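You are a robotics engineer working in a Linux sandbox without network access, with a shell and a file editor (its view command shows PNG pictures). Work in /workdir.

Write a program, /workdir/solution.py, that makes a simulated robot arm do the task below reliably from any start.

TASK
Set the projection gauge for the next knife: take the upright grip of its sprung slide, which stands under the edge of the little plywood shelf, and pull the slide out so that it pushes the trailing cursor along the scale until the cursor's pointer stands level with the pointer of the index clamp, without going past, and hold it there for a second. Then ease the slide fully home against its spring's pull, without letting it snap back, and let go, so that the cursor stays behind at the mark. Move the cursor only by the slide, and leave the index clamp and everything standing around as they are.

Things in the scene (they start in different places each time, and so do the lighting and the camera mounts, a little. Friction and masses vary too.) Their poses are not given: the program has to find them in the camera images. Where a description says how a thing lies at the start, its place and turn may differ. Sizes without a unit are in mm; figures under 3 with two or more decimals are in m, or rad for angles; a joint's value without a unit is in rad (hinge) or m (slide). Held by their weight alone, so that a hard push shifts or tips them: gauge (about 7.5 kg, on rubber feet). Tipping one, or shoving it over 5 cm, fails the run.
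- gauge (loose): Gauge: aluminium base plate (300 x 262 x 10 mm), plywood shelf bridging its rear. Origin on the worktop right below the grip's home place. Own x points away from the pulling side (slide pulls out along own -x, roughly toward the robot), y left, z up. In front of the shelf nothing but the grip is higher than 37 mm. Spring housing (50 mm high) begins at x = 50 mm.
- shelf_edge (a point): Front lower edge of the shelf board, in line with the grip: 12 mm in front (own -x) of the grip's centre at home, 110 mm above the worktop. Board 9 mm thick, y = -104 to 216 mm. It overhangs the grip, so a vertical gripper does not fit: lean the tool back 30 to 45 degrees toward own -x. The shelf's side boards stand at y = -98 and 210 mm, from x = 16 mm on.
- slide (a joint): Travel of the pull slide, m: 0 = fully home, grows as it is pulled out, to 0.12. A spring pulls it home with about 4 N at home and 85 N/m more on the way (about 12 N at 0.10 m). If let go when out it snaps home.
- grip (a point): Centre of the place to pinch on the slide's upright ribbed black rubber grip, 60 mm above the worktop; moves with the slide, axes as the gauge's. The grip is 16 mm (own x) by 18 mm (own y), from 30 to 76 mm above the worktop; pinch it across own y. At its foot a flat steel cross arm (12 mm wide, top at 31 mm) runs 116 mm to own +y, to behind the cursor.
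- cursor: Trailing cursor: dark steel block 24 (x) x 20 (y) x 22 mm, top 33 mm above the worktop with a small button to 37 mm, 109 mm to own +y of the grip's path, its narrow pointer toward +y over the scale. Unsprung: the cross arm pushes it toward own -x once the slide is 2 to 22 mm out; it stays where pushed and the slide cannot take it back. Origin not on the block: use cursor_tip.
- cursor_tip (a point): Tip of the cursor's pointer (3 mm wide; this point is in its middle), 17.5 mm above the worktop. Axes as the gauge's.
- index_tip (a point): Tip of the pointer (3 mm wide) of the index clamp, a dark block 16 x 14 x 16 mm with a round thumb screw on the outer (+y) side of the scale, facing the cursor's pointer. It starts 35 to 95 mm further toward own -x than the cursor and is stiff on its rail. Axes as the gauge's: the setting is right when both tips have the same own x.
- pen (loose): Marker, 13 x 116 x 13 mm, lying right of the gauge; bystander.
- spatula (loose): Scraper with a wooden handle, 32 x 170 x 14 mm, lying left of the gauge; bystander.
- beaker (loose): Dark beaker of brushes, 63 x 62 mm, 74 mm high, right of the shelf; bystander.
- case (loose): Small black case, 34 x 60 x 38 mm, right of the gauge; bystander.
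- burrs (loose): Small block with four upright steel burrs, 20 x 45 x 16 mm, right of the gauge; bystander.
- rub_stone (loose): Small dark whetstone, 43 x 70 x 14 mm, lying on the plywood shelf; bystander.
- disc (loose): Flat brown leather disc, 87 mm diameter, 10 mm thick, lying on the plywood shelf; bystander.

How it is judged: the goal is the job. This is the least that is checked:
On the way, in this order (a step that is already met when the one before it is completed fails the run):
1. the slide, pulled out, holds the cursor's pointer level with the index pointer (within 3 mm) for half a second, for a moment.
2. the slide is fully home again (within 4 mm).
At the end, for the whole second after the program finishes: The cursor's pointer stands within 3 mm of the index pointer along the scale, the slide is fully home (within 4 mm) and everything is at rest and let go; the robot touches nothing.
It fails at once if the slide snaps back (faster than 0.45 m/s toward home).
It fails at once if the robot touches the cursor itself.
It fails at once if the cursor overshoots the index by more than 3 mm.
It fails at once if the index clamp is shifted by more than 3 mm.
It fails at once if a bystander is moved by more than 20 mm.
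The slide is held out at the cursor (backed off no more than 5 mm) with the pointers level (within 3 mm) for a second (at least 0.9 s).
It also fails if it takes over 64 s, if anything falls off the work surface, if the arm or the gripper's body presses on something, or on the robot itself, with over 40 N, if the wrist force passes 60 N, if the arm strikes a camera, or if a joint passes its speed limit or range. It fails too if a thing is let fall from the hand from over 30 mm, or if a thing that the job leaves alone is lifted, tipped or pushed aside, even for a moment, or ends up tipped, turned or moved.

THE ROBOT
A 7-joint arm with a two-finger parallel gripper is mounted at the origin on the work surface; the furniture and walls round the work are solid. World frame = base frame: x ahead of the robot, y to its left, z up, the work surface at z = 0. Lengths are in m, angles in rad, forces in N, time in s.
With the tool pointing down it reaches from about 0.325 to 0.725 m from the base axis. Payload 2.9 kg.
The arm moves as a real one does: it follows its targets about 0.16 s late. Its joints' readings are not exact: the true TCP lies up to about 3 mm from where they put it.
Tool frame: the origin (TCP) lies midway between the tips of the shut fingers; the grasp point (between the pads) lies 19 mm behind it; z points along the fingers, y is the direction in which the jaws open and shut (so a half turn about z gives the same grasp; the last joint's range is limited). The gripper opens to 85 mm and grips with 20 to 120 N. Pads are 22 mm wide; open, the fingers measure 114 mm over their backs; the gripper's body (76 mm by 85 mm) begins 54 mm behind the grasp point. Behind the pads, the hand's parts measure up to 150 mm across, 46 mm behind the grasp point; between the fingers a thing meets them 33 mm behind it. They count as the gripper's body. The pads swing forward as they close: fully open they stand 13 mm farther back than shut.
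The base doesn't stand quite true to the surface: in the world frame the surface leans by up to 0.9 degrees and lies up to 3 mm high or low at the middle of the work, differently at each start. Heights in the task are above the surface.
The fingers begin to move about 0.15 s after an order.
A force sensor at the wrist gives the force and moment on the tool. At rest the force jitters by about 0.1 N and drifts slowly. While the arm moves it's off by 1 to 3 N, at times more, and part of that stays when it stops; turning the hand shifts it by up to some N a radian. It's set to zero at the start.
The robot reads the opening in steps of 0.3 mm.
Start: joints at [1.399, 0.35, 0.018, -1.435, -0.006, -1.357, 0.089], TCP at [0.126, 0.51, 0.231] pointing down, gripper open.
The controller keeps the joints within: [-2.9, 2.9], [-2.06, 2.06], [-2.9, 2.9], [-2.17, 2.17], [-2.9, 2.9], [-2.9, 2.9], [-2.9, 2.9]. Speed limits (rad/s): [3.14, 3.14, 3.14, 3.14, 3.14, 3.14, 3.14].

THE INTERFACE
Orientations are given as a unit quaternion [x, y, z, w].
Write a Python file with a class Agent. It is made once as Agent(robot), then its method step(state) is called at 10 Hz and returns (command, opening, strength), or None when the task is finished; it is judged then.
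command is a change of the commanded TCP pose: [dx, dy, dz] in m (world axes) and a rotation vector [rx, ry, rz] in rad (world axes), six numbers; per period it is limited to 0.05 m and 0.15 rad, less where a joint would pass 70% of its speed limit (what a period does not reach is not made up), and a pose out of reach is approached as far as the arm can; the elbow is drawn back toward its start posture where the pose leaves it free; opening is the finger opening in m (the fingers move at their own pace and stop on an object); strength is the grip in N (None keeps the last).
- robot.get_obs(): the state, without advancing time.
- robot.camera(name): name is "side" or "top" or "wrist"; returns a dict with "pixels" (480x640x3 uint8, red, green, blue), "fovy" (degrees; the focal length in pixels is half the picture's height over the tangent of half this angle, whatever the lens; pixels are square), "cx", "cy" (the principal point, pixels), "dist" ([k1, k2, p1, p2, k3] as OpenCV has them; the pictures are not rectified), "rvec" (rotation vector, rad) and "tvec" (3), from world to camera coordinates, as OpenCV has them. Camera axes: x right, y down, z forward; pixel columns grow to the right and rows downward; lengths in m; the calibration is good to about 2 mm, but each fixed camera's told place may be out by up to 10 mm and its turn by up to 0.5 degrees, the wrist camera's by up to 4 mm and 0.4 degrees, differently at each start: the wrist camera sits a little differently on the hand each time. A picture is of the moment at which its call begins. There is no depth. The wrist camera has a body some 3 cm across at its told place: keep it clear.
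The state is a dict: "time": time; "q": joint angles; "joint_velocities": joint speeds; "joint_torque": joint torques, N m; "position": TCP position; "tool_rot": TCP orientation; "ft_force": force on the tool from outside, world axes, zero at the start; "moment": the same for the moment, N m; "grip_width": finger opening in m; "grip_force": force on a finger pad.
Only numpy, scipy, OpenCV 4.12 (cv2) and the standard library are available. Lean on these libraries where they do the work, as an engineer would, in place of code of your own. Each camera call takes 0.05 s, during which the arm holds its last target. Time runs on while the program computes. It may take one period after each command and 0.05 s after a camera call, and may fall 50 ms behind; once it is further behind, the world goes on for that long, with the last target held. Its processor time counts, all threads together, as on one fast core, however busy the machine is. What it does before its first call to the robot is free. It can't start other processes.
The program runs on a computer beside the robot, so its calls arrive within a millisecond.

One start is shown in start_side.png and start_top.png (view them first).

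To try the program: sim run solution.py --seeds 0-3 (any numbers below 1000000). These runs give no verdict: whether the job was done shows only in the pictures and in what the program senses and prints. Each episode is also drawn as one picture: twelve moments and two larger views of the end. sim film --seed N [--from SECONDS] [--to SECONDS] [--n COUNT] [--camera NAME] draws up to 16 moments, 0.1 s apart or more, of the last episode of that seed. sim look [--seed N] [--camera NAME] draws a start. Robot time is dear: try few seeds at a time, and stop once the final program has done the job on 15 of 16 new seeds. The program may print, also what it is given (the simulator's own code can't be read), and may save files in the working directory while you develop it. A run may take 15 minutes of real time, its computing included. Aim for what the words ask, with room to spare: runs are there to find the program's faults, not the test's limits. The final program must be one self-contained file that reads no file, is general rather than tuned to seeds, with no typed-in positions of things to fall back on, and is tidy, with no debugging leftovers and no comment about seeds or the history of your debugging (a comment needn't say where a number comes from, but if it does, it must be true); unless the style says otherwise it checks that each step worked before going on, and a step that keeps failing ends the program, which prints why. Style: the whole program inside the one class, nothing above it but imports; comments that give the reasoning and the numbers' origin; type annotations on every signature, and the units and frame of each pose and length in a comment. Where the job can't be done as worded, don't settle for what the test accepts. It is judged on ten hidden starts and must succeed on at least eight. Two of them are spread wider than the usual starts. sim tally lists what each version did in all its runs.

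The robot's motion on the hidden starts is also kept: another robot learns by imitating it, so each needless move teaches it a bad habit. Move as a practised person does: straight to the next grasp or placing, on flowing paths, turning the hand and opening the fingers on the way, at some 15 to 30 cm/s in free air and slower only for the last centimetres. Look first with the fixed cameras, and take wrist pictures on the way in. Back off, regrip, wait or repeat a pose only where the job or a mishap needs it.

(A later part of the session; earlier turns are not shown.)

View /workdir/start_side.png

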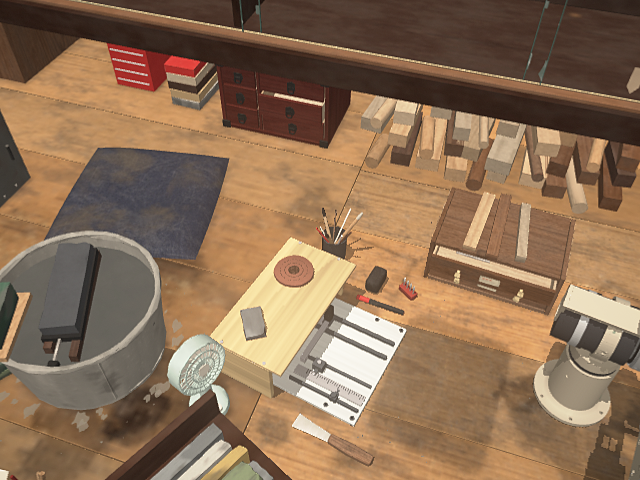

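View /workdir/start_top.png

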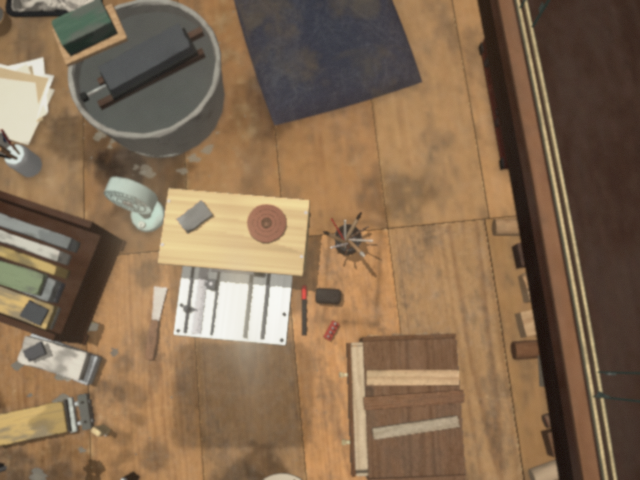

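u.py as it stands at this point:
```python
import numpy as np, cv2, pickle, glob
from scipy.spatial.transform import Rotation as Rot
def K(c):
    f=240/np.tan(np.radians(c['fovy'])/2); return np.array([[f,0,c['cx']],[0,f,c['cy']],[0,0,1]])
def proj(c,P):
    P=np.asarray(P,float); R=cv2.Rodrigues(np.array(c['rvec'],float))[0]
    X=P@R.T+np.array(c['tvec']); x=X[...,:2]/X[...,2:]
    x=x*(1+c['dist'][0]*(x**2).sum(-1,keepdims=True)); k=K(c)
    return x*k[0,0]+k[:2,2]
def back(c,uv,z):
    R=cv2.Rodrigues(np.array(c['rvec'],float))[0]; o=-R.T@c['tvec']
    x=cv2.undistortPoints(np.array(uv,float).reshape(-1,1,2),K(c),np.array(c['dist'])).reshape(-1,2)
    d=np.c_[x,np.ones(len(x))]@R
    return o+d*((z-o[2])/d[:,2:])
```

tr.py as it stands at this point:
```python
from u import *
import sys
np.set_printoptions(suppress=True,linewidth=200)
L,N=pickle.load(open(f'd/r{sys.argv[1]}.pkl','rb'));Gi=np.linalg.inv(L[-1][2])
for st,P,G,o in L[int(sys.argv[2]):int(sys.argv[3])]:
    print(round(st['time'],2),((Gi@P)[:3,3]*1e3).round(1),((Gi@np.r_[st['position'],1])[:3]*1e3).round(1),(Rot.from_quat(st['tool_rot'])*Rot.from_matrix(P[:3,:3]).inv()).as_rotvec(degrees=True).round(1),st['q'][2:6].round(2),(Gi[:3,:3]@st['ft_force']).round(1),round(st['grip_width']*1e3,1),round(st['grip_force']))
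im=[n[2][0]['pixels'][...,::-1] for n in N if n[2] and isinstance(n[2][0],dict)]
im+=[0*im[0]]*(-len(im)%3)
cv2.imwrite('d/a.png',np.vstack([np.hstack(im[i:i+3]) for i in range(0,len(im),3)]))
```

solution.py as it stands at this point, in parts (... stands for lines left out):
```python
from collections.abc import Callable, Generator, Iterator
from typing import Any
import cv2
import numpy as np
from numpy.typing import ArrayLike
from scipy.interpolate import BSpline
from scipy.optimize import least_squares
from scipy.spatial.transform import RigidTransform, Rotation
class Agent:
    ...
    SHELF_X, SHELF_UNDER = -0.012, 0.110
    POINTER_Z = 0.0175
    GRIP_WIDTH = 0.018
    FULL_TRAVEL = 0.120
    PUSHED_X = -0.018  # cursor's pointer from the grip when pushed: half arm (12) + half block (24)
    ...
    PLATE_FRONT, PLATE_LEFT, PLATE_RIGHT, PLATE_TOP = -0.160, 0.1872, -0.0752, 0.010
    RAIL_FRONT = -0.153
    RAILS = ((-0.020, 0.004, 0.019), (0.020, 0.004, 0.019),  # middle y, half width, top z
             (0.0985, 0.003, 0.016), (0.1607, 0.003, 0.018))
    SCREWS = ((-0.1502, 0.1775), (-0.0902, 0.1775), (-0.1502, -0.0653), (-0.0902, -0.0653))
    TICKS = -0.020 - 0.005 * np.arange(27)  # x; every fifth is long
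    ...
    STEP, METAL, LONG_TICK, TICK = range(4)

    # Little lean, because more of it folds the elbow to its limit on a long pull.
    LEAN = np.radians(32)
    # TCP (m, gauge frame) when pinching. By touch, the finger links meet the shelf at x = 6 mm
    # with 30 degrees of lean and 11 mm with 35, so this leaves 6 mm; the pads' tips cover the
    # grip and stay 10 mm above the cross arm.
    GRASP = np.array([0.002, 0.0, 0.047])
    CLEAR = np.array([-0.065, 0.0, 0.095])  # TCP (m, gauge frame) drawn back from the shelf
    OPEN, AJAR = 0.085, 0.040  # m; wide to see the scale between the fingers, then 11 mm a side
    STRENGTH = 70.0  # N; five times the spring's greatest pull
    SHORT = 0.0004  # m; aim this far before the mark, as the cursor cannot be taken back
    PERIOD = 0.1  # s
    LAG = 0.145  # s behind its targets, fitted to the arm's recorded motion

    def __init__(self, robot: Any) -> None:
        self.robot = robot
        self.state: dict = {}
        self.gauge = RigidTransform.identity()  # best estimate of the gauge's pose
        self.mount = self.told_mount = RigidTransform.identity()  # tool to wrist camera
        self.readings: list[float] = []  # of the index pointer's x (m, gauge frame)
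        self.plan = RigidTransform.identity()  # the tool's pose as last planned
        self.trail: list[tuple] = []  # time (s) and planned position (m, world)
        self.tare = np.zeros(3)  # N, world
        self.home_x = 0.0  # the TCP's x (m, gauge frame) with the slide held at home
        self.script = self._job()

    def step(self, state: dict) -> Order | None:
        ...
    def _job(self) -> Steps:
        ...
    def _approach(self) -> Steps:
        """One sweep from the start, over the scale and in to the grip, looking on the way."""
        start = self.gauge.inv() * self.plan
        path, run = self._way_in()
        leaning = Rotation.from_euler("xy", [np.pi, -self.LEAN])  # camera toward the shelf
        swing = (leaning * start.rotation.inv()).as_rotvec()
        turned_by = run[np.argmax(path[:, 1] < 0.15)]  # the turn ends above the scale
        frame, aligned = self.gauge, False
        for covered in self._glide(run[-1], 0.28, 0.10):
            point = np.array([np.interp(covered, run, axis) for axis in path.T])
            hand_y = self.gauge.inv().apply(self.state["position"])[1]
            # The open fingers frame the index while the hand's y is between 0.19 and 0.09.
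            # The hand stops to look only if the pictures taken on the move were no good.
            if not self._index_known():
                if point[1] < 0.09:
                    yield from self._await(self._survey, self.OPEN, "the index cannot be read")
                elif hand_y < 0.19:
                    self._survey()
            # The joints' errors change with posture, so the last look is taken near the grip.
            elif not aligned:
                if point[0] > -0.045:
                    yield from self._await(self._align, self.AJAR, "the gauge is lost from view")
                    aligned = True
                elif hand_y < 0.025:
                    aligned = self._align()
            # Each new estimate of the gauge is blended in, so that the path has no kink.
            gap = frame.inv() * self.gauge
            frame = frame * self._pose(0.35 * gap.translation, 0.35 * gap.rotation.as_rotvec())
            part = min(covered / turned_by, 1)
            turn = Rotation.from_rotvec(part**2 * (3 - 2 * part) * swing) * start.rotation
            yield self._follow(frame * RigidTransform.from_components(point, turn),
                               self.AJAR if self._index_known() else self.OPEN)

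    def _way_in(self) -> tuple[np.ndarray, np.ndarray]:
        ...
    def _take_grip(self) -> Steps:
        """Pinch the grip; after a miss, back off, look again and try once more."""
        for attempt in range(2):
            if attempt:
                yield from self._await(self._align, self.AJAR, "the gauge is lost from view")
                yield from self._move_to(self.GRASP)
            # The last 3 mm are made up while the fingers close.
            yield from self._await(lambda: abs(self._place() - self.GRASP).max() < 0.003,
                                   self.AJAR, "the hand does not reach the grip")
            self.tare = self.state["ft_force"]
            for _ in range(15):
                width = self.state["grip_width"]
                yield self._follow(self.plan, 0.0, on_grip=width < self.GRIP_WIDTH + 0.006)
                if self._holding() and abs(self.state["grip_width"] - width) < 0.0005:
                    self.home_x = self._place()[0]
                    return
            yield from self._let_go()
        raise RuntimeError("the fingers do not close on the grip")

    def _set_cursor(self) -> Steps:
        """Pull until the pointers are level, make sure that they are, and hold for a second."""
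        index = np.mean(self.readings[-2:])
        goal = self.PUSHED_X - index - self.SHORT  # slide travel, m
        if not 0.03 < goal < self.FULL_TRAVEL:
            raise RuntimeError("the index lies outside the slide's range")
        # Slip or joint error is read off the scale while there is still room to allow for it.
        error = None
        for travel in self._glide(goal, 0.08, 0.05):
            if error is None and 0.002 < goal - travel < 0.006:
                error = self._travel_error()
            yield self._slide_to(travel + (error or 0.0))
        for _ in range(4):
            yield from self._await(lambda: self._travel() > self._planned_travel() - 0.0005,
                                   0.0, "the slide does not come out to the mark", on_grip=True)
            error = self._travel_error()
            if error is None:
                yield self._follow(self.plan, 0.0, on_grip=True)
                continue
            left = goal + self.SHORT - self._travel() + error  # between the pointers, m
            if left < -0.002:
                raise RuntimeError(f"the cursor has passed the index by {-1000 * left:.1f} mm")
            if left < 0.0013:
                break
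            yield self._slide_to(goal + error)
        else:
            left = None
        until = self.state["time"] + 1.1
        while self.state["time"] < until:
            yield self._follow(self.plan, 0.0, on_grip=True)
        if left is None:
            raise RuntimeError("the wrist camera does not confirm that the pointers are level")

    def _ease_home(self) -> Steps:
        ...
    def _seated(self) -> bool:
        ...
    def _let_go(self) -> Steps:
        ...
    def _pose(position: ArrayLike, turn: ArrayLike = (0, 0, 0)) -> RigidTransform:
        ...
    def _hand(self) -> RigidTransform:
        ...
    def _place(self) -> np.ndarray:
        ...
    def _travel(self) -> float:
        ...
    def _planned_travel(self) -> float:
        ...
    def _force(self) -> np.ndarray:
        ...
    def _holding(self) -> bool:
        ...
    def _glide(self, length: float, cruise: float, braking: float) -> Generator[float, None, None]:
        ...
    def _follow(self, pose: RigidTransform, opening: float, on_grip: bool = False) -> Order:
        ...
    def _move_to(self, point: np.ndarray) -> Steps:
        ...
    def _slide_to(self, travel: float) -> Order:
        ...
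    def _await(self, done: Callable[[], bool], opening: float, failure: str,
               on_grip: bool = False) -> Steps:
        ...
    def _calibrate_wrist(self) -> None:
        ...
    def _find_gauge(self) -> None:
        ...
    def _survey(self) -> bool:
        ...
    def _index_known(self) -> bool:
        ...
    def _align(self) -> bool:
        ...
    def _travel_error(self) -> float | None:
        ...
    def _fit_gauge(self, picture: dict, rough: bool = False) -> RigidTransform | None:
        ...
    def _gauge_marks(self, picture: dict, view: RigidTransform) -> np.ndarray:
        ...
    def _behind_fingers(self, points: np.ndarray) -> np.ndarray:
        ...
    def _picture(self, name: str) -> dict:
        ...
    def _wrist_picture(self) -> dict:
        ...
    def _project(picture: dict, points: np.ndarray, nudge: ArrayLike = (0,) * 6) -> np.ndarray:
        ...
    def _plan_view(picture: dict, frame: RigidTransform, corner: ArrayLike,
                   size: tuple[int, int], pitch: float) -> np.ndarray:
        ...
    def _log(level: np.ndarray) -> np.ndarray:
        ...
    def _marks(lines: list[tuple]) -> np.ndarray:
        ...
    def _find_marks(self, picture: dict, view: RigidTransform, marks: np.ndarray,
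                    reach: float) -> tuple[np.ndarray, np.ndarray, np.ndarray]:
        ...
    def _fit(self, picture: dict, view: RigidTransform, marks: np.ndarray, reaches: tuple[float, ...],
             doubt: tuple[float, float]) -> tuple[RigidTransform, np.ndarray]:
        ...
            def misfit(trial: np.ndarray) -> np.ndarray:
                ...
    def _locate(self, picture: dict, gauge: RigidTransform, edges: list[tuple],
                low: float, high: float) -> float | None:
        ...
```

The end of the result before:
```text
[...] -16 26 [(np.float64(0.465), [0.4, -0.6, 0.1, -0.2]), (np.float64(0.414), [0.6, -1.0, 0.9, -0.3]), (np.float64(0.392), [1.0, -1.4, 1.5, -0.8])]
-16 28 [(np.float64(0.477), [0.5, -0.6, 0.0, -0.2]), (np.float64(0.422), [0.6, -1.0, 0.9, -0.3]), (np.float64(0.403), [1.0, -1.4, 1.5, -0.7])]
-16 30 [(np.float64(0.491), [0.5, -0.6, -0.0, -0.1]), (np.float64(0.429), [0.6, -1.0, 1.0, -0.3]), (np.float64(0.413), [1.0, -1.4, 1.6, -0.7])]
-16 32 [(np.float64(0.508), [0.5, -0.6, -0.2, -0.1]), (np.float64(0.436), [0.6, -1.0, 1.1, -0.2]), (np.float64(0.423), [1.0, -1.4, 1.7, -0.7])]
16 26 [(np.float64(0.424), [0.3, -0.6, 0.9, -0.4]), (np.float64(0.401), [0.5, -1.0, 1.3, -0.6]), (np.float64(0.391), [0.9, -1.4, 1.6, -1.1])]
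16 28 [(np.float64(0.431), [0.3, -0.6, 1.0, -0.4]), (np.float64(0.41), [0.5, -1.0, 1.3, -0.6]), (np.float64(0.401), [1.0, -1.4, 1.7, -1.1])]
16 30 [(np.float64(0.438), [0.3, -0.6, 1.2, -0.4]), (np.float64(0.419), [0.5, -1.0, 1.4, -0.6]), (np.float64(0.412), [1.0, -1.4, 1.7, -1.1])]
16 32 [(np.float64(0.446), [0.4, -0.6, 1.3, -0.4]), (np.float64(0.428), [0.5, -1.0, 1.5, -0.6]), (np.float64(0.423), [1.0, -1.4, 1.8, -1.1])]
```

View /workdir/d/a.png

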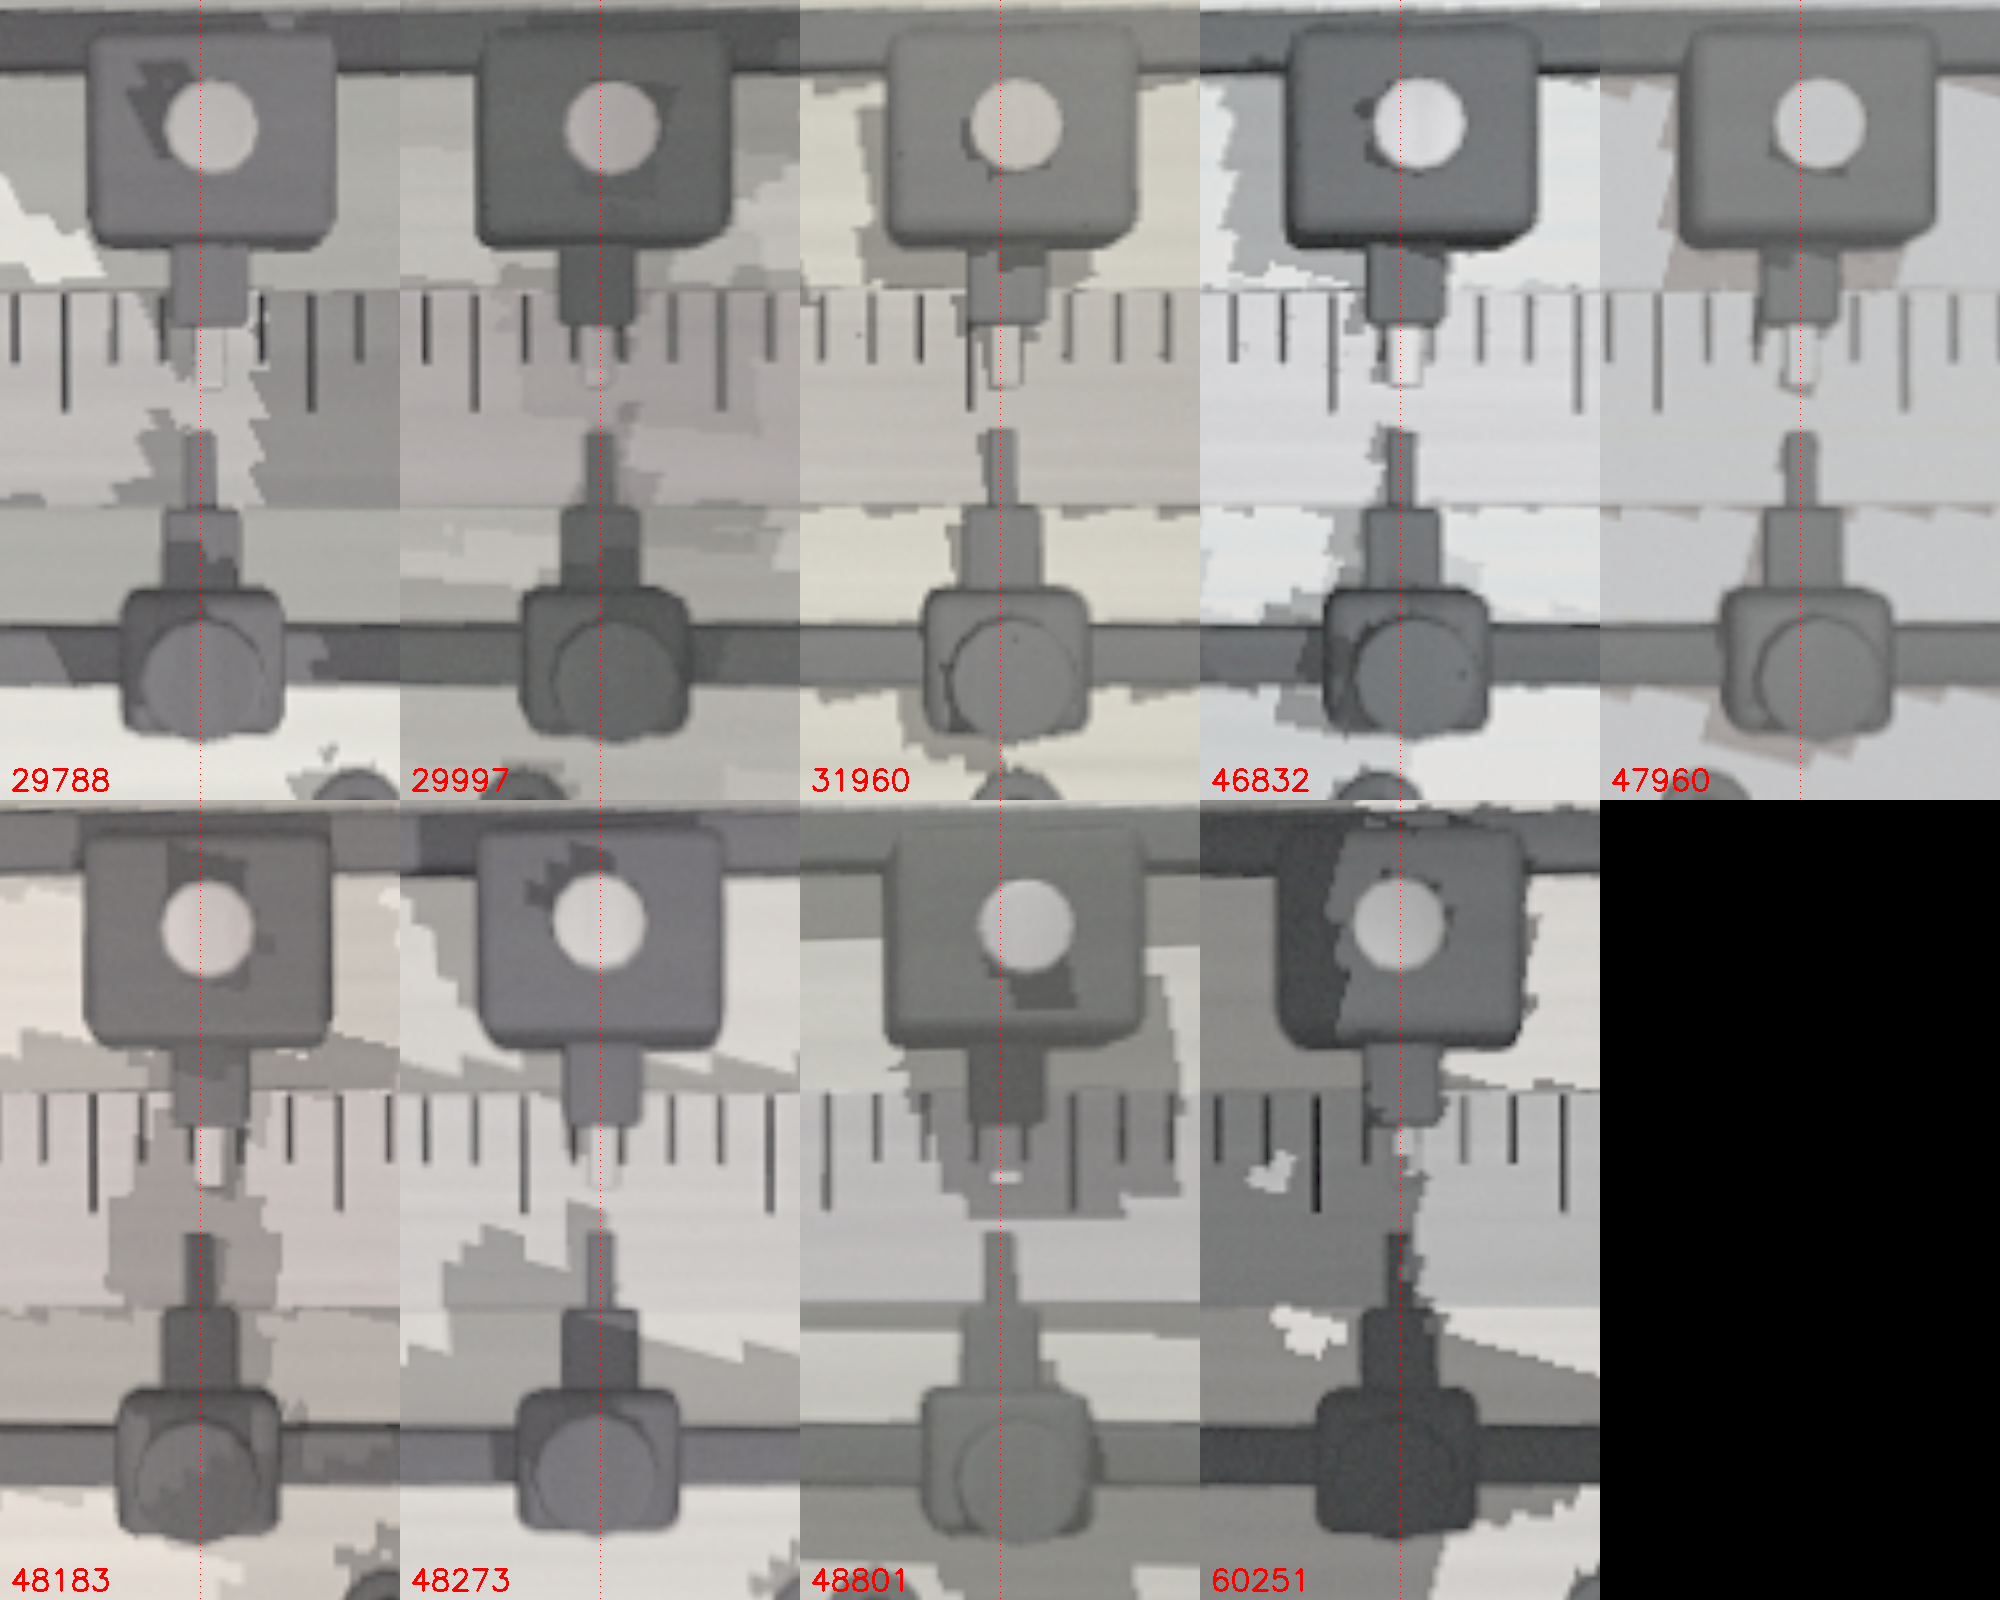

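```bash
cd /workdir; for s in $(seq 48 260); do f=$(sim look --seed $s --camera top | awk '{print $2}'); mv $f d/top$s.png; done
cat > dist.py <<'E'
from u import *
from solution import *
d=pickle.load(open('d/p1167564.pkl','rb'));ref=d['top']['pixels'][...,::-1].copy()
class Rb:
    def camera(s,n):return s.c
rb=Rb();A=Agent(rb);sift=cv2.SIFT_create(contrastThreshold=.02);k0,d0=sift.detectAndCompute(ref,None);o=[]
for s in range(2,261):
    im=cv2.imread(f'd/top{s}.png');k,dd=sift.detectAndCompute(im,None)
    m=[a for a,b in cv2.BFMatcher().knnMatch(dd,d0,2) if a.distance<.75*b.distance]
    p=np.float32([k[a.queryIdx].pt for a in m]);q=np.float32([k0[a.trainIdx].pt for a in m]);ok=~((q[:,0]>190)&(q[:,0]<470)&(q[:,1]>120)&(q[:,1]<335))
    H=cv2.estimateAffinePartial2D(p[ok],q[ok],ransacReprojThreshold=4)[0]
    rb.c=dict(d['top'],pixels=cv2.warpAffine(im,H,(640,480))[...,::-1]);A._find_gauge();G=A.gauge
    t=A._plan_view(A._picture('top'),G,(-.14,.148,.02),(95,8),.001).mean((0,2));x=-.14+cv2.GaussianBlur(t[None],(0,0),3).argmin()/1e3;pull=-.018-x
    o.append((np.linalg.norm(G.apply([-.005-pull,0,0])[:2]),s,*G.translation[:2],G.rotation.as_rotvec(degrees=True)[2],pull))
o=np.array(sorted(o));np.set_printoptions(suppress=True,precision=3);print(o[:16]);print(np.percentile(o,[0,5,50,95,100],axis=0));print(o[np.isin(o[:,1],[11,15,28,23])]);print(o[-3:], o[o[:,3].argsort()[[0,1,-2,-1]]])
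E
python3 dist.py; python3 -c "
from u import *
for f in sorted(glob.glob('d/r*.pkl')):
  L,N=pickle.load(open(f,'rb'));Gi=np.linalg.inv(L[-1][2]);h=[l for l in L if l[0]['grip_force']>20]
  x=np.array([(Gi@np.r_[l[0]['position'],1])[0] for l in h]);p=np.array([(Gi@l[1])[0,3] for l in h]);print(f,round((p.min()-x.min())*1e3,2),h[x.argmin()][0]['time'])"
```

```text
[[  0.401 112.      0.475   0.007 -16.      0.073]
 [  0.42  233.      0.506  -0.023  -4.      0.081]
 [  0.421 125.      0.512  -0.008 -12.      0.088]
 [  0.447  15.      0.511  -0.021 -16.      0.061]
 [  0.448  39.      0.537  -0.017  -8.      0.085]
 [  0.451 157.      0.539  -0.081 -10.      0.089]
 [  0.452  28.      0.523  -0.013 -16.      0.069]
 [  0.453  11.      0.547  -0.021 -16.      0.092]
 [  0.454 258.      0.545  -0.011 -14.      0.089]
 [  0.463 164.      0.556  -0.072 -12.      0.093]
 [  0.465  50.      0.543  -0.042  12.      0.079]
 [  0.469 152.      0.556  -0.079  -2.      0.088]
 [  0.471 242.      0.54   -0.012 -12.      0.066]
 [  0.475 150.      0.56   -0.042  -6.      0.081]
 [  0.476  88.      0.534  -0.061   4.      0.057]
 [  0.478 100.      0.559   0.003 -16.      0.08 ]]
[[  0.401   2.      0.475  -0.292 -16.      0.052]
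 [  0.475  14.9     0.547  -0.243 -14.      0.056]
 [  0.538 131.      0.598  -0.121  -2.      0.074]
 [  0.586 247.1     0.636  -0.031  10.      0.092]
 [  0.63  260.      0.655   0.007  12.      0.096]]
[[  0.447  15.      0.511  -0.021 -16.      0.061]
 [  0.452  28.      0.523  -0.013 -16.      0.069]
 [  0.453  11.      0.547  -0.021 -16.      0.092]
 [  0.56   23.      0.617  -0.211 -14.      0.088]]
[[ 0.606 31.     0.632 -0.211 -2.     0.058]
 [ 0.625 46.     0.62  -0.276  2.     0.055]
 [ 0.63  80.     0.632 -0.272  2.     0.06 ]] [[  0.565 190.      0.576  -0.292   2.      0.089]
 [  0.555 156.      0.573  -0.283 -14.      0.082]
 [  0.478 100.      0.559   0.003 -16.      0.08 ]
 [  0.401 112.      0.475   0.007 -16.      0.073]]
d/r29788.pkl -0.26 8.85
d/r29997.pkl 0.73 8.75
d/r31960.pkl -0.03 8.45
d/r46832.pkl -0.04 9.85
d/r47960.pkl -0.06 9.7
d/r48183.pkl -0.33 9.25
d/r48273.pkl 0.0 9.0
d/r48801.pkl -0.25 7.75
d/r60251.pkl 0.17 9.15
```

```bash
cd /workdir; python3 tr.py 29997 78 88; python3 - <<'E'
s=open('solution.py').read()
def rep(a,b):
    global s
    assert a in s,a
    s=s.replace(a,b)
rep("SHORT = 0.0004","SHORT = 0.0007");rep("left < 0.0013","left < 0.0016")
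rep('''    CLEAR = np''','''    # With that lean the elbow's limit keeps the TCP about 0.44 m from the base axis. A pull that
    # would end nearer is made more upright: by the arm's geometry a radian gains some 0.18 m,
    # after backing off 0.063 m a radian (by the same touches) to keep clear of the shelf.
    NEAREST, REACH_GAIN, BACK_OFF, MOST_RAISE = 0.450, 0.18, 0.063, np.radians(8)
    CLEAR = np''')
rep('''        self.home_x = 0.0''','''        self.grasp = self.GRASP  # where the TCP is to pinch (m, gauge frame)
        self.home_x = 0.0''')
rep("frame, aligned = self.gauge, False","frame, raised, aligned = self.gauge, 0.0, False")
rep('''            part = min(covered / turned_by, 1)
            turn = Rotation.from_rotvec(part**2 * (3 - 2 * part) * swing) * start.rotation
            yield self._follow(frame * RigidTransform.from_components(point, turn),
                               self.AJAR if self._index_known() else self.OPEN)
''','''            raised += 0.3 * (self._raise_needed() - raised)
            self.grasp = self.GRASP - [self.BACK_OFF * raised, 0, 0]
            part = min(covered / turned_by, 1)
            turn = (Rotation.from_euler("y", raised)
                    * Rotation.from_rotvec(part**2 * (3 - 2 * part) * swing) * start.rotation)
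            pose = RigidTransform.from_components(point + self.grasp - self.GRASP, turn)
            yield self._follow(frame * pose, self.AJAR if self._index_known() else self.OPEN)

    def _stroke(self) -> float:
        """The slide's travel (m) that leaves the cursor just short of the index."""
        return self.PUSHED_X - np.mean(self.readings[-2:]) - self.SHORT

    def _raise_needed(self) -> float:
        """How much less (rad) the hand must lean for the arm to reach the end of the pull."""
        if not self._index_known():
            return 0.0
        end = self.gauge.apply(self.GRASP - [self._stroke(), 0, 0])
        return np.clip((self.NEAREST - np.hypot(*end[:2])) / self.REACH_GAIN, 0, self.MOST_RAISE)
''')
rep('''        index = np.mean(self.readings[-2:])
        goal = self.PUSHED_X - index - self.SHORT  # slide travel, m
''','''        goal = self._stroke()
''')
rep("self._move_to(self.GRASP)","self._move_to(self.grasp)");rep("self._place() - self.GRASP","self._place() - self.grasp")
open('solution.py','w').write(s)
E
cat solution.py dev.txt > dev.py; for s in 125 233 112; do sim run dev.py --seeds $s; done | tee o.txt;  python3 tr.py $(grep -oP 'log \K\d+' o.txt|tail -1) 15 130
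```

```text
8.15 [-62.1   0.   47. ] [-62.5  -0.   47.3] [-0.2 -0.3  0.1] [-0.06 -2.04  0.22 -0.14] [11.1 -0.2 -4.4] 16.3 68
8.25 [-62.1   0.   47. ] [-62.5  -0.   47.3] [-0.2 -0.3  0.1] [-0.06 -2.04  0.22 -0.14] [11.  -0.2 -4.2] 16.3 68
8.35 [-62.1   0.   47. ] [-62.6  -0.   47.2] [-0.2 -0.3  0.1] [-0.06 -2.04  0.22 -0.14] [11.  -0.1 -4.2] 16.3 68
8.45 [-62.1   0.   47. ] [-62.7  -0.   47.2] [-0.2 -0.3  0.1] [-0.06 -2.04  0.22 -0.14] [11.1 -0.  -4.1] 16.3 68
8.55 [-62.1   0.   47. ] [-62.7  -0.   47.3] [-0.2 -0.3  0.1] [-0.06 -2.04  0.22 -0.14] [11. -0. -4.] 16.3 69
8.65 [-59.7   0.   47. ] [-62.8  -0.   47.3] [-0.2 -0.3  0.1] [-0.06 -2.04  0.23 -0.14] [11.1 -0.1 -4. ] 16.3 69
8.75 [-54.9   0.   47. ] [-62.8  -0.   47.3] [-0.2 -0.3  0.1] [-0.06 -2.04  0.23 -0.14] [11.1 -0.  -4.1] 16.3 69
8.85 [-47.7   0.   47. ] [-62.7  -0.   47.3] [-0.2 -0.2  0.1] [-0.06 -2.04  0.23 -0.14] [ 9.1 -0.3 -7.9] 16.3 68
8.95 [-40.2   0.   47. ] [-60.3   0.   47.3] [-0.1 -0.1  0.2] [-0.06 -2.03  0.23 -0.15] [ 8.4 -0.4 -6.7] 16.3 69
9.05 [-33.4   0.   47. ] [-54.6   0.1  47.3] [-0.1 -0.1  0.1] [-0.07 -2.01  0.23 -0.16] [ 7.2 -0.7 -6.5] 16.3 69
seed 125: ran (15.65 s)
  peaks (forces smoothed over 0.04 s; joint_speed as a share of its limit): {'wrist_N': 23.45, 'joint_speed': 0.47}
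  printed:
     t2.20 [-120  171  166] share 0.96 [ 7.4 -0.8 -2.1]
          loc -106.51 
     t2.35 [-126  147  155] share 0.94 [0.6 0.1 0.5]
          loc -106.5 
     t3.30 [-90  18  79] share 0.80 None
     t3.45 [-83   4  67] share 0.91 [3.  0.  0.3]
     pinch 4.70-5.40 [-5.9  0.9 46.7] [ 4.5 -0.7 -7.8] gauge [ 0.509 -0.007 -0.001] [  1.1  -0.1 -11.5]
     t6.90 [-80   0  47] share 0.99 [ 0.7 -0.1 -0. ]
          loc -93.23 exp -92.27
     t8.05 [-92   0  47] share 1.00 [ 0.4 -0.1  0.1]
          loc -105.6 exp -104.38
     let go 11.50 travel -1.26 [0.  0.2 9.7]
     done 12.8 max q4 -2.17
     t14.30 [-99 145 132] share 0.96 [-1.8  1.6  0.2]
    SHORT BY 0.21 mm
    log 48295 cpu 0.053
seed 125 drawn, picture: /workdir/pics/film_16_125.png
1 run
seed 233: ran (15.6 s)
  peaks (forces smoothed over 0.04 s; joint_speed as a share of its limit): {'wrist_N': 22.5, 'joint_speed': 0.64}
  printed:
     t2.20 [-128  184  154] share 0.94 [  9.6 -14.    3.8]
          loc -104.32 
     t2.35 [-129  176  144] share 0.95 [0.9 0.5 0.4]
          loc -104.27 
     t3.40 [-91  23  70] share 0.94 [ 2.1 -0.8 -2.4]
     pinch 4.65-5.85 [-7.2  0.8 47.3] [-3.1  0.9  4.9] gauge [ 0.505 -0.026  0.002] [ 1.1 -0.2 -3.9]
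     t7.35 [-81   0  48] share 0.98 [ 0.4 -0.1  0. ]
          loc -91.92 exp -91.97
     t8.40 [-93   0  48] share 1.00 [ 0.4 -0.3  0.3]
          loc -103.46 exp -103.31
     let go 11.45 travel -0.38 [ 0.2  5.4 19.8]
     done 12.8 max q4 -2.17
     t14.25 [-99 142 132] share 0.96 [-0.7  1.5  1.9]
    SHORT BY 0.30 mm
    log 47289 cpu 0.050
seed 233 drawn, picture: /workdir/pics/film_17_233.png
1 run
seed 112: ran (14.95 s)
  peaks (forces smoothed over 0.04 s; joint_speed as a share of its limit): {'wrist_N': 19.96, 'joint_speed': 0.68}
  printed:
     t2.10 [-123  172  168] share 0.72 [ -0.4 -11.7  -0.8]
          loc -95.12 
     t2.25 [-111  155  165] share 0.74 [ 1.4  1.1 -3.1]
          loc -94.96 
     t3.20 [-90  23  82] share 0.51 None
     t3.35 [-81  11  70] share 0.81 [ 3.8  1.4 -0.3]
     pinch 4.60-5.50 [-6.2  0.9 46.8] [ 4.1 -0.5 -4. ] gauge [ 0.473  0.004 -0.004] [  0.5  -1.  -15.7]
     t6.90 [-70   1  48] share 0.97 [-0.3  0.2  0. ]
          loc -82.25 exp -81.94
     t7.85 [-82   2  48] share 0.99 [0.6 0.9 0.5]
          loc -94.66 exp -93.56
     let go 10.80 travel -1.21 [-0.9  4.  15.4]
     done 12.1 max q4 -2.17
     t13.60 [-98 143 131] share 0.96 [-1.4  2.1  0.5]
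    SHORT BY -0.36 mm
    log 50109 cpu 0.060
seed 112 drawn, picture: /workdir/pics/film_18_112.png
1 run
1.6 [-153.8  238.8  184.6] [-197.6  285.5  195.4] [-3.6  5.9 16.1] [-0.39 -1.87 -0.37 -0.9 ] [ 0.8 -0.2 -0.9] 84.9 0
1.7 [-139.6  217.6  179.9] [-178.4  266.9  191.2] [-3.1  5.  13.4] [-0.44 -1.92 -0.42 -0.87] [ 1.1  0.1 -2.3] 84.9 0
1.8 [-128.   196.2  174.8] [-161.3  247.1  186.9] [-2.4  3.9 10.3] [-0.48 -1.96 -0.47 -0.84] [ 0.4  0.  -0.7] 84.9 0
1.9 [-119.1  174.8  169.1] [-146.3  226.6  182.4] [-1.7  2.7  7. ] [-0.52 -2.   -0.52 -0.81] [ 1.   0.1 -0. ] 84.9 0
2.0 [-113.   153.7  162.6] [-133.6  205.6  177.6] [-1.   1.4  3.7] [-0.56 -2.04 -0.55 -0.78] [ 0.6 -0.4  0.7] 84.9 0
2.1 [-110.1  130.2  153.8] [-123.4  184.3  172.2] [-0.3  0.9  1.5] [-0.6  -2.08 -0.59 -0.75] [-0.5 -0.7  1.2] 84.9 0
2.25 [-110.6  108.3  144.3] [-114.4  157.6  164.3] [-0.7 -1.6  0.2] [-0.68 -2.13 -0.61 -0.69] [ 0.5 -0.4  1.2] 84.9 0
2.4 [-110.6   88.9  134.4] [-113.2  136.9  153. ] [-1.3 -2.4 -0. ] [-0.84 -2.16 -0.52 -0.63] [ 1.2 -0.3 -0.3] 84.9 0
2.5 [-109.8   71.6  124.1] [-116.1  121.6  143.5] [-1.5 -1.8  0.5] [-0.96 -2.17 -0.38 -0.58] [-1.9  0.8 -0.2] 79.3 0
2.6 [-108.1   56.2  113.7] [-116.3  102.9  134.7] [-1.6 -0.9  0.7] [-1.06 -2.17 -0.2  -0.54] [ 0.5 -0.2 -0.2] 65.9 0
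2.7 [-105.6   42.6  103.4] [-115.9   86.6  126.6] [-1.4 -0.3  0.9] [-1.13 -2.17 -0.   -0.51] [ 0.2 -0.2  0.4] 51.1 0
2.8 [-102.    30.6   93.2] [-114.6   71.9  118.1] [-1.1  0.1  1.1] [-1.18 -2.17  0.19 -0.49] [1.4 0.6 0.1] 40.1 0
2.9 [-97.2  20.5  83.3] [-111.9   58.   109.1] [-0.9  0.4  1.1] [-1.21 -2.17  0.37 -0.48] [0.6 0.7 0.2] 40.1 0
3.0 [-90.7  12.4  74. ] [-108.    45.6   99.7] [-0.7  0.5  1.2] [-1.22 -2.17  0.53 -0.47] [ 0.4 -0.7  0.5] 40.1 0
3.1 [-82.6   6.6  65.8] [-101.9   33.9   91. ] [-0.6  0.4  1.1] [-1.22 -2.17  0.66 -0.46] [ 0.4 -1.  -0.1] 40.1 0
3.2 [-73.3   3.1  59.5] [-94.   22.4  82.3] [-0.5  0.3  0.8] [-1.2  -2.17  0.74 -0.45] [ 0.1 -0.2 -0.5] 40.1 0
3.35 [-62.3   1.4  54.9] [-84.3  10.2  70.4] [-0.9  0.5  0.5] [-1.15 -2.17  0.8  -0.42] [-0.3 -0.7  0.1] 40.1 0
3.5 [-52.1   0.6  51.9] [-77.    1.2  60.9] [-1.1  0.8  0.2] [-1.1  -2.17  0.81 -0.4 ] [ 0.   0.2 -0.5] 40.1 0
3.6 [-42.9   0.2  49.9] [-69.2   0.1  56.2] [-1.   0.9  0.3] [-1.06 -2.16  0.82 -0.38] [0.2 0.3 0.5] 40.1 0
3.7 [-34.7   0.   48.6] [-59.2  -1.6  52.5] [-1.   0.8  0.3] [-1.02 -2.14  0.82 -0.38] [ 0.   0.2 -0.2] 40.1 0
3.8 [-27.7  -0.   47.9] [-49.1  -2.9  50. ] [-0.9  0.8  0.2] [-0.99 -2.12  0.82 -0.37] [ 0.2  0.  -0.1] 40.1 0
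3.9 [-21.6  -0.   47.4] [-40.   -2.8  48.7] [-0.7  0.6  0.2] [-0.96 -2.11  0.82 -0.37] [ 0.7 -0.3 -0.2] 40.1 0
4.0 [-16.7  -0.   47.2] [-31.5  -2.1  48.5] [-0.4  0.4  0.2] [-0.95 -2.09  0.83 -0.37] [ 1.   0.7 -0.3] 40.1 0
4.1 [-12.7  -0.   47.1] [-23.7  -0.1  48.5] [-0.2  0.1  0.1] [-0.93 -2.07  0.83 -0.37] [ 0.8 -0.1  0.2] 40.1 0
4.2 [-9.8 -0.  47. ] [-17.    2.4  48.1] [-0.1 -0.1  0.2] [-0.92 -2.06  0.83 -0.37] [ 0.7 -0.1  0.6] 40.1 0
4.3 [-7.8 -0.  47. ] [-12.6   4.1  47.4] [-0.1 -0.1  0.3] [-0.91 -2.05  0.83 -0.37] [ 1.2 -0.2  0.5] 40.1 0
4.4 [-6.9 -0.  47. ] [-9.5  5.  46.8] [-0.  -0.1  0.3] [-0.9  -2.04  0.83 -0.38] [ 0.9 -0.1 -0. ] 40.1 0
4.5 [-6.8 -0.  47. ] [-7.4  5.1 46.4] [ 0.  -0.1  0.3] [-0.9  -2.04  0.83 -0.38] [ 0.5 -0.1 -0. ] 40.1 0
4.6 [-6.8 -0.  47. ] [-6.3  4.7 46.2] [ 0.  -0.   0.3] [-0.9  -2.03  0.83 -0.38] [ 0.4 -0.2  0.1] 40.1 0
4.7 [-6.8 -0.  47. ] [-5.9  4.1 46.2] [ 0.  -0.   0.3] [-0.9  -2.03  0.83 -0.38] [ 0.5 -0.2  0.2] 40.1 0
4.8 [-6.8 -0.  47. ] [-5.8  3.4 46.2] [ 0.  -0.   0.2] [-0.9  -2.03  0.83 -0.38] [ 0.5 -0.3  0.2] 40.1 0
4.9 [-6.8 -0.  47. ] [-5.7  3.  46.1] [0.  0.  0.2] [-0.9  -2.03  0.83 -0.38] [ 0.5 -0.1  0. ] 40.1 0
5.0 [-6.8 -0.  47. ] [-5.6  2.8 46.1] [-0.   0.   0.2] [-0.9  -2.03  0.83 -0.38] [ 0.6 -0.3 -0. ] 40.1 0
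5.1 [-6.8 -0.  47. ] [-5.6  2.7 46.1] [-0.   0.   0.2] [-0.9  -2.03  0.83 -0.38] [ 0.6 -0.1  0. ] 40.1 0
5.2 [-6.8 -0.  47. ] [-5.5  2.6 46.2] [-0.   0.   0.2] [-0.9  -2.03  0.83 -0.38] [ 0.6 -0.2  0. ] 34.2 0
5.3 [-6.8 -0.  47. ] [-5.5  1.7 46.4] [ 0.1 -0.  -0.3] [-0.9  -2.03  0.83 -0.38] [ 3.4 -6.4 -1.8] 19.3 2
5.4 [-6.8 -0.  47. ] [-5.8  0.9 46.8] [-0.  -0.   0.1] [-0.9  -2.03  0.83 -0.38] [ 5.  -2.1 -4.2] 15.7 68
5.5 [-8.2 -0.  47. ] [-6.2  0.9 46.8] [ 0.  -0.   0.1] [-0.9  -2.04  0.83 -0.38] [ 4.7 -0.7 -4. ] 15.7 68
5.6 [-12.2  -0.   47. ] [-6.9  0.8 46.8] [0.1 0.  0.1] [-0.9  -2.04  0.83 -0.38] [ 5.   1.9 -4.7] 15.7 68
5.7 [-18.2  -0.   47. ] [-8.3  0.8 46.8] [0.1 0.  0.1] [-0.9  -2.04  0.83 -0.38] [ 5.3  2.2 -4.2] 15.7 68
5.8 [-26.  -0.  47.] [-11.1   0.8  46.9] [0.1 0.  0.1] [-0.9  -2.05  0.83 -0.38] [ 7.8  2.1 -7.4] 15.7 68
5.9 [-33.3  -0.   47. ] [-15.6   0.8  47. ] [ 0.  -0.   0.1] [-0.91 -2.06  0.83 -0.37] [ 8.3  2.4 -8.5] 15.7 68
6.0 [-40.  -0.  47.] [-21.7   0.8  47. ] [ 0.  -0.1  0.1] [-0.92 -2.07  0.84 -0.37] [ 8.6  2.1 -9. ] 15.7 68
6.1 [-46.3  -0.   47. ] [-28.5   0.7  47.1] [ 0.  -0.1  0.1] [-0.93 -2.09  0.84 -0.36] [ 9.3  1.9 -9.1] 15.7 68
6.2 [-52.1  -0.   47. ] [-35.1   0.8  47.2] [ 0.  -0.1  0.1] [-0.94 -2.1   0.84 -0.35] [ 9.6  2.2 -9.5] 15.7 68
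6.3 [-57.3  -0.   47. ] [-41.6   0.8  47.3] [-0.  -0.2  0.1] [-0.95 -2.12  0.85 -0.35] [10.4  2.3 -8.9] 15.7 68
6.4 [-62.1  -0.   47. ] [-47.6   0.8  47.3] [ 0.  -0.2  0.1] [-0.97 -2.13  0.86 -0.35] [10.6  2.5 -9.6] 15.7 68
6.5 [-66.4  -0.   47. ] [-53.4   0.9  47.5] [ 0.1 -0.2  0. ] [-0.98 -2.14  0.87 -0.35] [ 11.2   1.3 -12.8] 15.7 68
6.6 [-70.2  -0.   47. ] [-59.1   0.9  47.6] [ 0.2 -0.3  0. ] [-1.   -2.15  0.9  -0.35] [ 11.4   1.1 -16.4] 15.7 69
6.7 [-73.4  -0.   47. ] [-63.6   0.9  47.7] [ 0.3 -0.4  0. ] [-1.02 -2.16  0.93 -0.36] [ 12.    1.1 -15.1] 15.7 69
6.8 [-76.2  -0.   47. ] [-67.1   1.   47.7] [ 0.2 -0.4 -0. ] [-1.06 -2.16  0.99 -0.38] [ 12.1   2.  -12. ] 15.7 69
6.9 [-78.2  -0.   47. ] [-70.2   1.1  47.7] [ 0.2 -0.5 -0. ] [-1.09 -2.16  1.05 -0.4 ] [12.5  2.4 -8.8] 15.7 69
7.05 [-79.9  -0.   47. ] [-73.5   1.2  47.8] [ 0.2 -0.6 -0. ] [-1.14 -2.16  1.12 -0.44] [12.9  2.8 -6.6] 15.7 69
7.15 [-81.2  -0.   47. ] [-75.4   1.3  47.8] [ 0.2 -0.6 -0.1] [-1.17 -2.16  1.17 -0.47] [13.   3.6 -5.4] 15.7 69
7.25 [-82.  -0.  47.] [-77.3   1.3  47.8] [ 0.2 -0.6 -0.1] [-1.2  -2.16  1.22 -0.5 ] [12.9  3.9 -4. ] 15.7 69
7.35 [-82.3  -0.   47. ] [-78.8   1.4  47.9] [ 0.2 -0.6 -0.1] [-1.23 -2.16  1.27 -0.54] [13.  3. -4.] 15.7 69
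7.45 [-82.3  -0.   47. ] [-80.    1.5  47.9] [ 0.2 -0.7 -0.1] [-1.26 -2.16  1.31 -0.57] [12.9  2.5 -4.4] 15.7 69
7.55 [-82.3  -0.   47. ] [-80.8   1.5  48. ] [ 0.1 -0.7 -0. ] [-1.28 -2.16  1.34 -0.6 ] [13.1  2.4 -4.4] 15.7 69
7.65 [-82.3  -0.   47. ] [-81.3   1.5  48. ] [ 0.1 -0.7 -0. ] [-1.29 -2.16  1.35 -0.61] [13.   2.2 -4.6] 15.7 69
7.75 [-82.3  -0.   47. ] [-81.6   1.6  48. ] [ 0.2 -0.7 -0. ] [-1.3  -2.16  1.36 -0.63] [12.9  2.1 -4.5] 15.7 69
7.85 [-82.3  -0.   47. ] [-81.8   1.6  48. ] [ 0.2 -0.7 -0. ] [-1.31 -2.16  1.37 -0.63] [12.9  2.2 -4.4] 15.7 69
8.0 [-82.3  -0.   47. ] [-82.    1.6  48. ] [ 0.2 -0.7 -0. ] [-1.32 -2.16  1.38 -0.64] [12.9  2.  -4.4] 15.7 69
8.1 [-82.3  -0.   47. ] [-82.1   1.6  48. ] [ 0.2 -0.7 -0. ] [-1.32 -2.16  1.38 -0.65] [12.9  1.9 -4.3] 15.7 69
8.2 [-82.3  -0.   47. ] [-82.1   1.6  48. ] [ 0.2 -0.7 -0. ] [-1.32 -2.16  1.39 -0.65] [12.9  1.9 -4.4] 15.7 69
8.3 [-82.3  -0.   47. ] [-82.1   1.6  48. ] [ 0.2 -0.7 -0. ] [-1.32 -2.16  1.39 -0.65] [12.8  1.9 -4.4] 15.7 69
8.4 [-82.3  -0.   47. ] [-82.2   1.6  48. ] [ 0.2 -0.7 -0. ] [-1.32 -2.16  1.39 -0.65] [12.8  2.  -4.5] 15.7 69
8.5 [-82.3  -0.   47. ] [-82.2   1.6  48. ] [ 0.2 -0.7 -0. ] [-1.32 -2.16  1.39 -0.65] [12.8  1.8 -4.4] 15.7 69
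8.6 [-82.3  -0.   47. ] [-82.2   1.6  48. ] [ 0.2 -0.7 -0. ] [-1.32 -2.16  1.39 -0.65] [12.8  1.8 -4.5] 15.7 69
8.7 [-82.3  -0.   47. ] [-82.2   1.6  48. ] [ 0.2 -0.7 -0. ] [-1.32 -2.16  1.39 -0.66] [12.9  1.8 -4.6] 15.7 69
8.8 [-82.3  -0.   47. ] [-82.2   1.6  48. ] [ 0.2 -0.7 -0. ] [-1.32 -2.16  1.39 -0.66] [12.8  1.8 -4.4] 15.7 69
8.9 [-82.3  -0.   47. ] [-82.2   1.6  48. ] [ 0.2 -0.7 -0. ] [-1.32 -2.16  1.39 -0.66] [12.9  1.8 -4.4] 15.7 69
9.0 [-79.9  -0.   47. ] [-82.2   1.6  48. ] [ 0.2 -0.7 -0. ] [-1.32 -2.16  1.39 -0.66] [12.9  1.9 -4.4] 15.7 69
9.1 [-75.1  -0.   47. ] [-82.2   1.7  48. ] [ 0.2 -0.7 -0. ] [-1.32 -2.16  1.39 -0.66] [12.9  1.7 -3.9] 15.7 69
9.2 [-67.9  -0.   47. ] [-81.9   1.6  47.9] [ 0.2 -0.7 -0. ] [-1.32 -2.16  1.39 -0.66] [10.1  3.7 -2.1] 15.7 70
9.3 [-59.9  -0.   47. ] [-80.1   1.5  48. ] [ 0.3 -0.6 -0. ] [-1.32 -2.16  1.39 -0.66] [10.1  3.9 -3.9] 15.7 70
9.4 [-52.1  -0.   47. ] [-75.    1.7  47.9] [ 0.3 -0.7 -0. ] [-1.32 -2.15  1.39 -0.66] [ 8.9  0.9 -4.8] 15.7 70
9.5 [-45.  -0.  47.] [-67.1   1.6  47.9] [ 0.4 -0.7 -0.2] [-1.31 -2.13  1.39 -0.67] [ 8.   3.8 -4.5] 15.7 70
9.6 [-38.5  -0.   47. ] [-59.3   1.6  47.8] [ 0.4 -0.7 -0.2] [-1.3  -2.11  1.39 -0.67] [ 8.   3.3 -5.6] 15.7 70
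9.7 [-32.6  -0.   47. ] [-51.8   1.6  47.7] [ 0.4 -0.6 -0.2] [-1.29 -2.09  1.38 -0.68] [ 7.3  2.4 -4.5] 15.7 70
9.8 [-27.2  -0.   47. ] [-44.8   1.6  47.6] [ 0.5 -0.6 -0.2] [-1.29 -2.08  1.38 -0.68] [ 6.6  2.8 -3.9] 15.7 70
9.9 [-22.5  -0.   47. ] [-38.3   1.6  47.6] [ 0.5 -0.5 -0.2] [-1.28 -2.06  1.38 -0.69] [ 6.5  2.4 -3.8] 15.7 70
10.0 [-18.4  -0.   47. ] [-32.4   1.6  47.5] [ 0.5 -0.5 -0.1] [-1.28 -2.05  1.38 -0.69] [ 6.1  2.7 -3.7] 15.7 70
10.1 [-14.9  -0.   47. ] [-27.    1.6  47.4] [ 0.5 -0.5 -0.1] [-1.27 -2.03  1.37 -0.7 ] [ 5.3  2.9 -3.4] 15.7 70
10.2 [-12.  -0.  47.] [-22.2   1.6  47.4] [ 0.5 -0.5 -0.1] [-1.27 -2.02  1.37 -0.7 ] [ 5.4  2.3 -3.8] 15.7 70
10.3 [-9.6 -0.  47. ] [-18.    1.6  47.3] [ 0.5 -0.4 -0.1] [-1.26 -2.01  1.37 -0.7 ] [ 4.7  2.4 -3.2] 15.7 70
10.4 [-7.9 -0.  47. ] [-14.5   1.6  47.3] [ 0.5 -0.4 -0.1] [-1.26 -2.    1.36 -0.7 ] [ 4.5  2.5 -3. ] 15.7 70
10.5 [-6.8 -0.  47. ] [-11.6   1.6  47.2] [ 0.4 -0.3 -0. ] [-1.25 -2.    1.36 -0.7 ] [4.3 1.9 0.2] 15.7 71
10.6 [-6.3 -0.  47. ] [-8.3  1.5 47.1] [ 0.2 -0.4  0. ] [-1.25 -1.99  1.35 -0.7 ] [3.9 3.4 3.6] 15.7 71
10.7 [-6.2 -0.  47. ] [-6.   1.5 46.9] [-0.  -0.4  0.1] [-1.24 -1.98  1.34 -0.69] [4.3 2.3 9.7] 15.7 71
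10.8 [-6.2 -0.  47. ] [-5.   1.4 46.8] [-0.1 -0.3  0.1] [-1.24 -1.98  1.34 -0.69] [-0.3  3.7 15.4] 15.7 72
10.9 [-6.2 -0.  47. ] [-5.   1.4 46.8] [-0.1 -0.3  0.2] [-1.23 -1.98  1.33 -0.68] [-0.6  3.7 15.2] 15.7 72
11.0 [-6.2 -0.  47. ] [-7.2  1.7 45.2] [0.1 0.1 0.2] [-1.22 -1.98  1.32 -0.68] [-7.8  2.2 -0.2] 21.7 0
11.1 [-12.4  -0.   52.1] [-6.9  0.8 44.9] [0.  0.2 0.1] [-1.22 -1.98  1.32 -0.68] [ 0.1  0.4 -0. ] 36.2 0
11.2 [-24.4  -0.   61.9] [-6.  -1.6 46.2] [ 0.   0.1 -0.2] [-1.22 -1.98  1.31 -0.67] [ 1.3  1.1 -0.4] 40.1 0
11.3 [-34.8  -0.   70.4] [-10.9  -1.3  48.5] [ 0.1  0.2 -0.2] [-1.22 -1.99  1.29 -0.67] [ 1.2  0.9 -0.7] 40.1 0
11.4 [-43.7  -0.   77.6] [-18.4  -1.2  56.3] [-0.  -0.  -0.2] [-1.24 -2.01  1.27 -0.67] [0.1 0.3 0.5] 40.1 0
11.5 [-51.1  -0.   83.6] [-28.   -0.4  64.5] [-0.  -0.  -0.1] [-1.27 -2.02  1.26 -0.68] [0.2 0.1 0. ] 40.1 0
11.6 [-56.9  -0.   88.4] [-37.2   0.   72.2] [-0.  -0.1 -0. ] [-1.31 -2.04  1.24 -0.69] [ 0.1 -0.3  0.1] 40.1 0
11.7 [-61.1  -0.   91.8] [-45.4   0.3  79. ] [-0.  -0.1 -0. ] [-1.34 -2.05  1.22 -0.7 ] [ 0.9 -0.1  0.4] 40.1 0
11.8 [-63.8  -0.   94. ] [-52.4   0.4  84.7] [-0.  -0.1  0. ] [-1.36 -2.06  1.21 -0.71] [ 0.9 -0.5  0.6] 40.1 0
11.9 [-65.  -0.  95.] [-58.1   0.5  89.4] [ 0.  -0.   0.1] [-1.39 -2.07  1.2  -0.72] [0.4 0.  0.6] 40.1 0
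12.0 [-65.   0.  95.] [-62.3   0.9  92.9] [ 0.  -0.   0.1] [-1.4  -2.08  1.2  -0.73] [ 0.8  0.  -0.3] 40.1 0
12.1 [-67.8  11.3  97.8] [-65.1   1.8  94.9] [ 0.  -0.   0.3] [-1.41 -2.08  1.19 -0.73] [0.9 0.  0.1] 40.1 0
12.2 [-73.5  33.9 103.5] [-66.5   2.9  96.4] [ 0.2 -0.1  0.1] [-1.42 -2.08  1.19 -0.74] [0.8 0.2 0.2] 40.1 0
12.3 [-79.3  57.  109.3] [-69.8   4.5  98.2] [ 0.3  0.1 -0.7] [-1.43 -2.08  1.18 -0.75] [ 0.1 -2.9 -0.2] 46.0 0
12.4 [-84.3  77.3 114.3] [-73.6  20.8 101.7] [ 0.5  0.2 -0.7] [-1.45 -2.07  1.18 -0.78] [ 0.8  0.2 -0.7] 60.6 0
12.5 [-88.7  94.7 118.7] [-77.7  41.3 106.5] [ 0.5  0.1 -0.7] [-1.47 -2.04  1.17 -0.81] [-0.1  0.1 -1. ] 74.5 0
12.6 [-92.3 109.3 122.3] [-82.1  62.2 111.4] [ 0.4  0.1 -0.6] [-1.49 -2.02  1.16 -0.84] [ 0.8 -0.2  0.4] 84.9 0
12.7 [-95.3 121.1 125.3] [-86.6  81.7 115.9] [ 0.4  0.1 -0.5] [-1.5  -1.99  1.15 -0.87] [ 0.4 -0.9  0.2] 84.9 0
12.8 [-97.5 130.  127.5] [-91.   99.4 119.9] [ 0.3  0.1 -0.3] [-1.51 -1.97  1.13 -0.89] [0.5 0.2 0.2] 84.9 0
12.9 [-99.  136.1 129. ] [-95.4 114.9 123.4] [ 0.3  0.1 -0. ] [-1.51 -1.94  1.11 -0.9 ] [ 0.4  0.4 -0.4] 84.9 0
13.0 [-99.8 139.4 129.8] [-97.2 125.2 127.7] [ 0.2 -0.1 -0.1] [-1.51 -1.93  1.09 -0.9 ] [ 0.3 -0.2  0.9] 84.9 0
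13.1 [-100.   139.9  130. ] [-99.2 132.  129.5] [-0.1 -0.1 -0.2] [-1.5  -1.91  1.06 -0.9 ] [ 0.5  0.6 -0. ] 84.9 0
13.2 [-100.  140.  130.] [-100.8  136.7  130.1] [-0.3  0.  -0.2] [-1.49 -1.91  1.04 -0.9 ] [ 0.5 -0.1  0. ] 84.9 0
13.3 [-100.  140.  130.] [-100.6  139.8  130.5] [-0.4 -0.   0. ] [-1.48 -1.9   1.01 -0.88] [ 0.4 -0.3  0.2] 84.9 0
```

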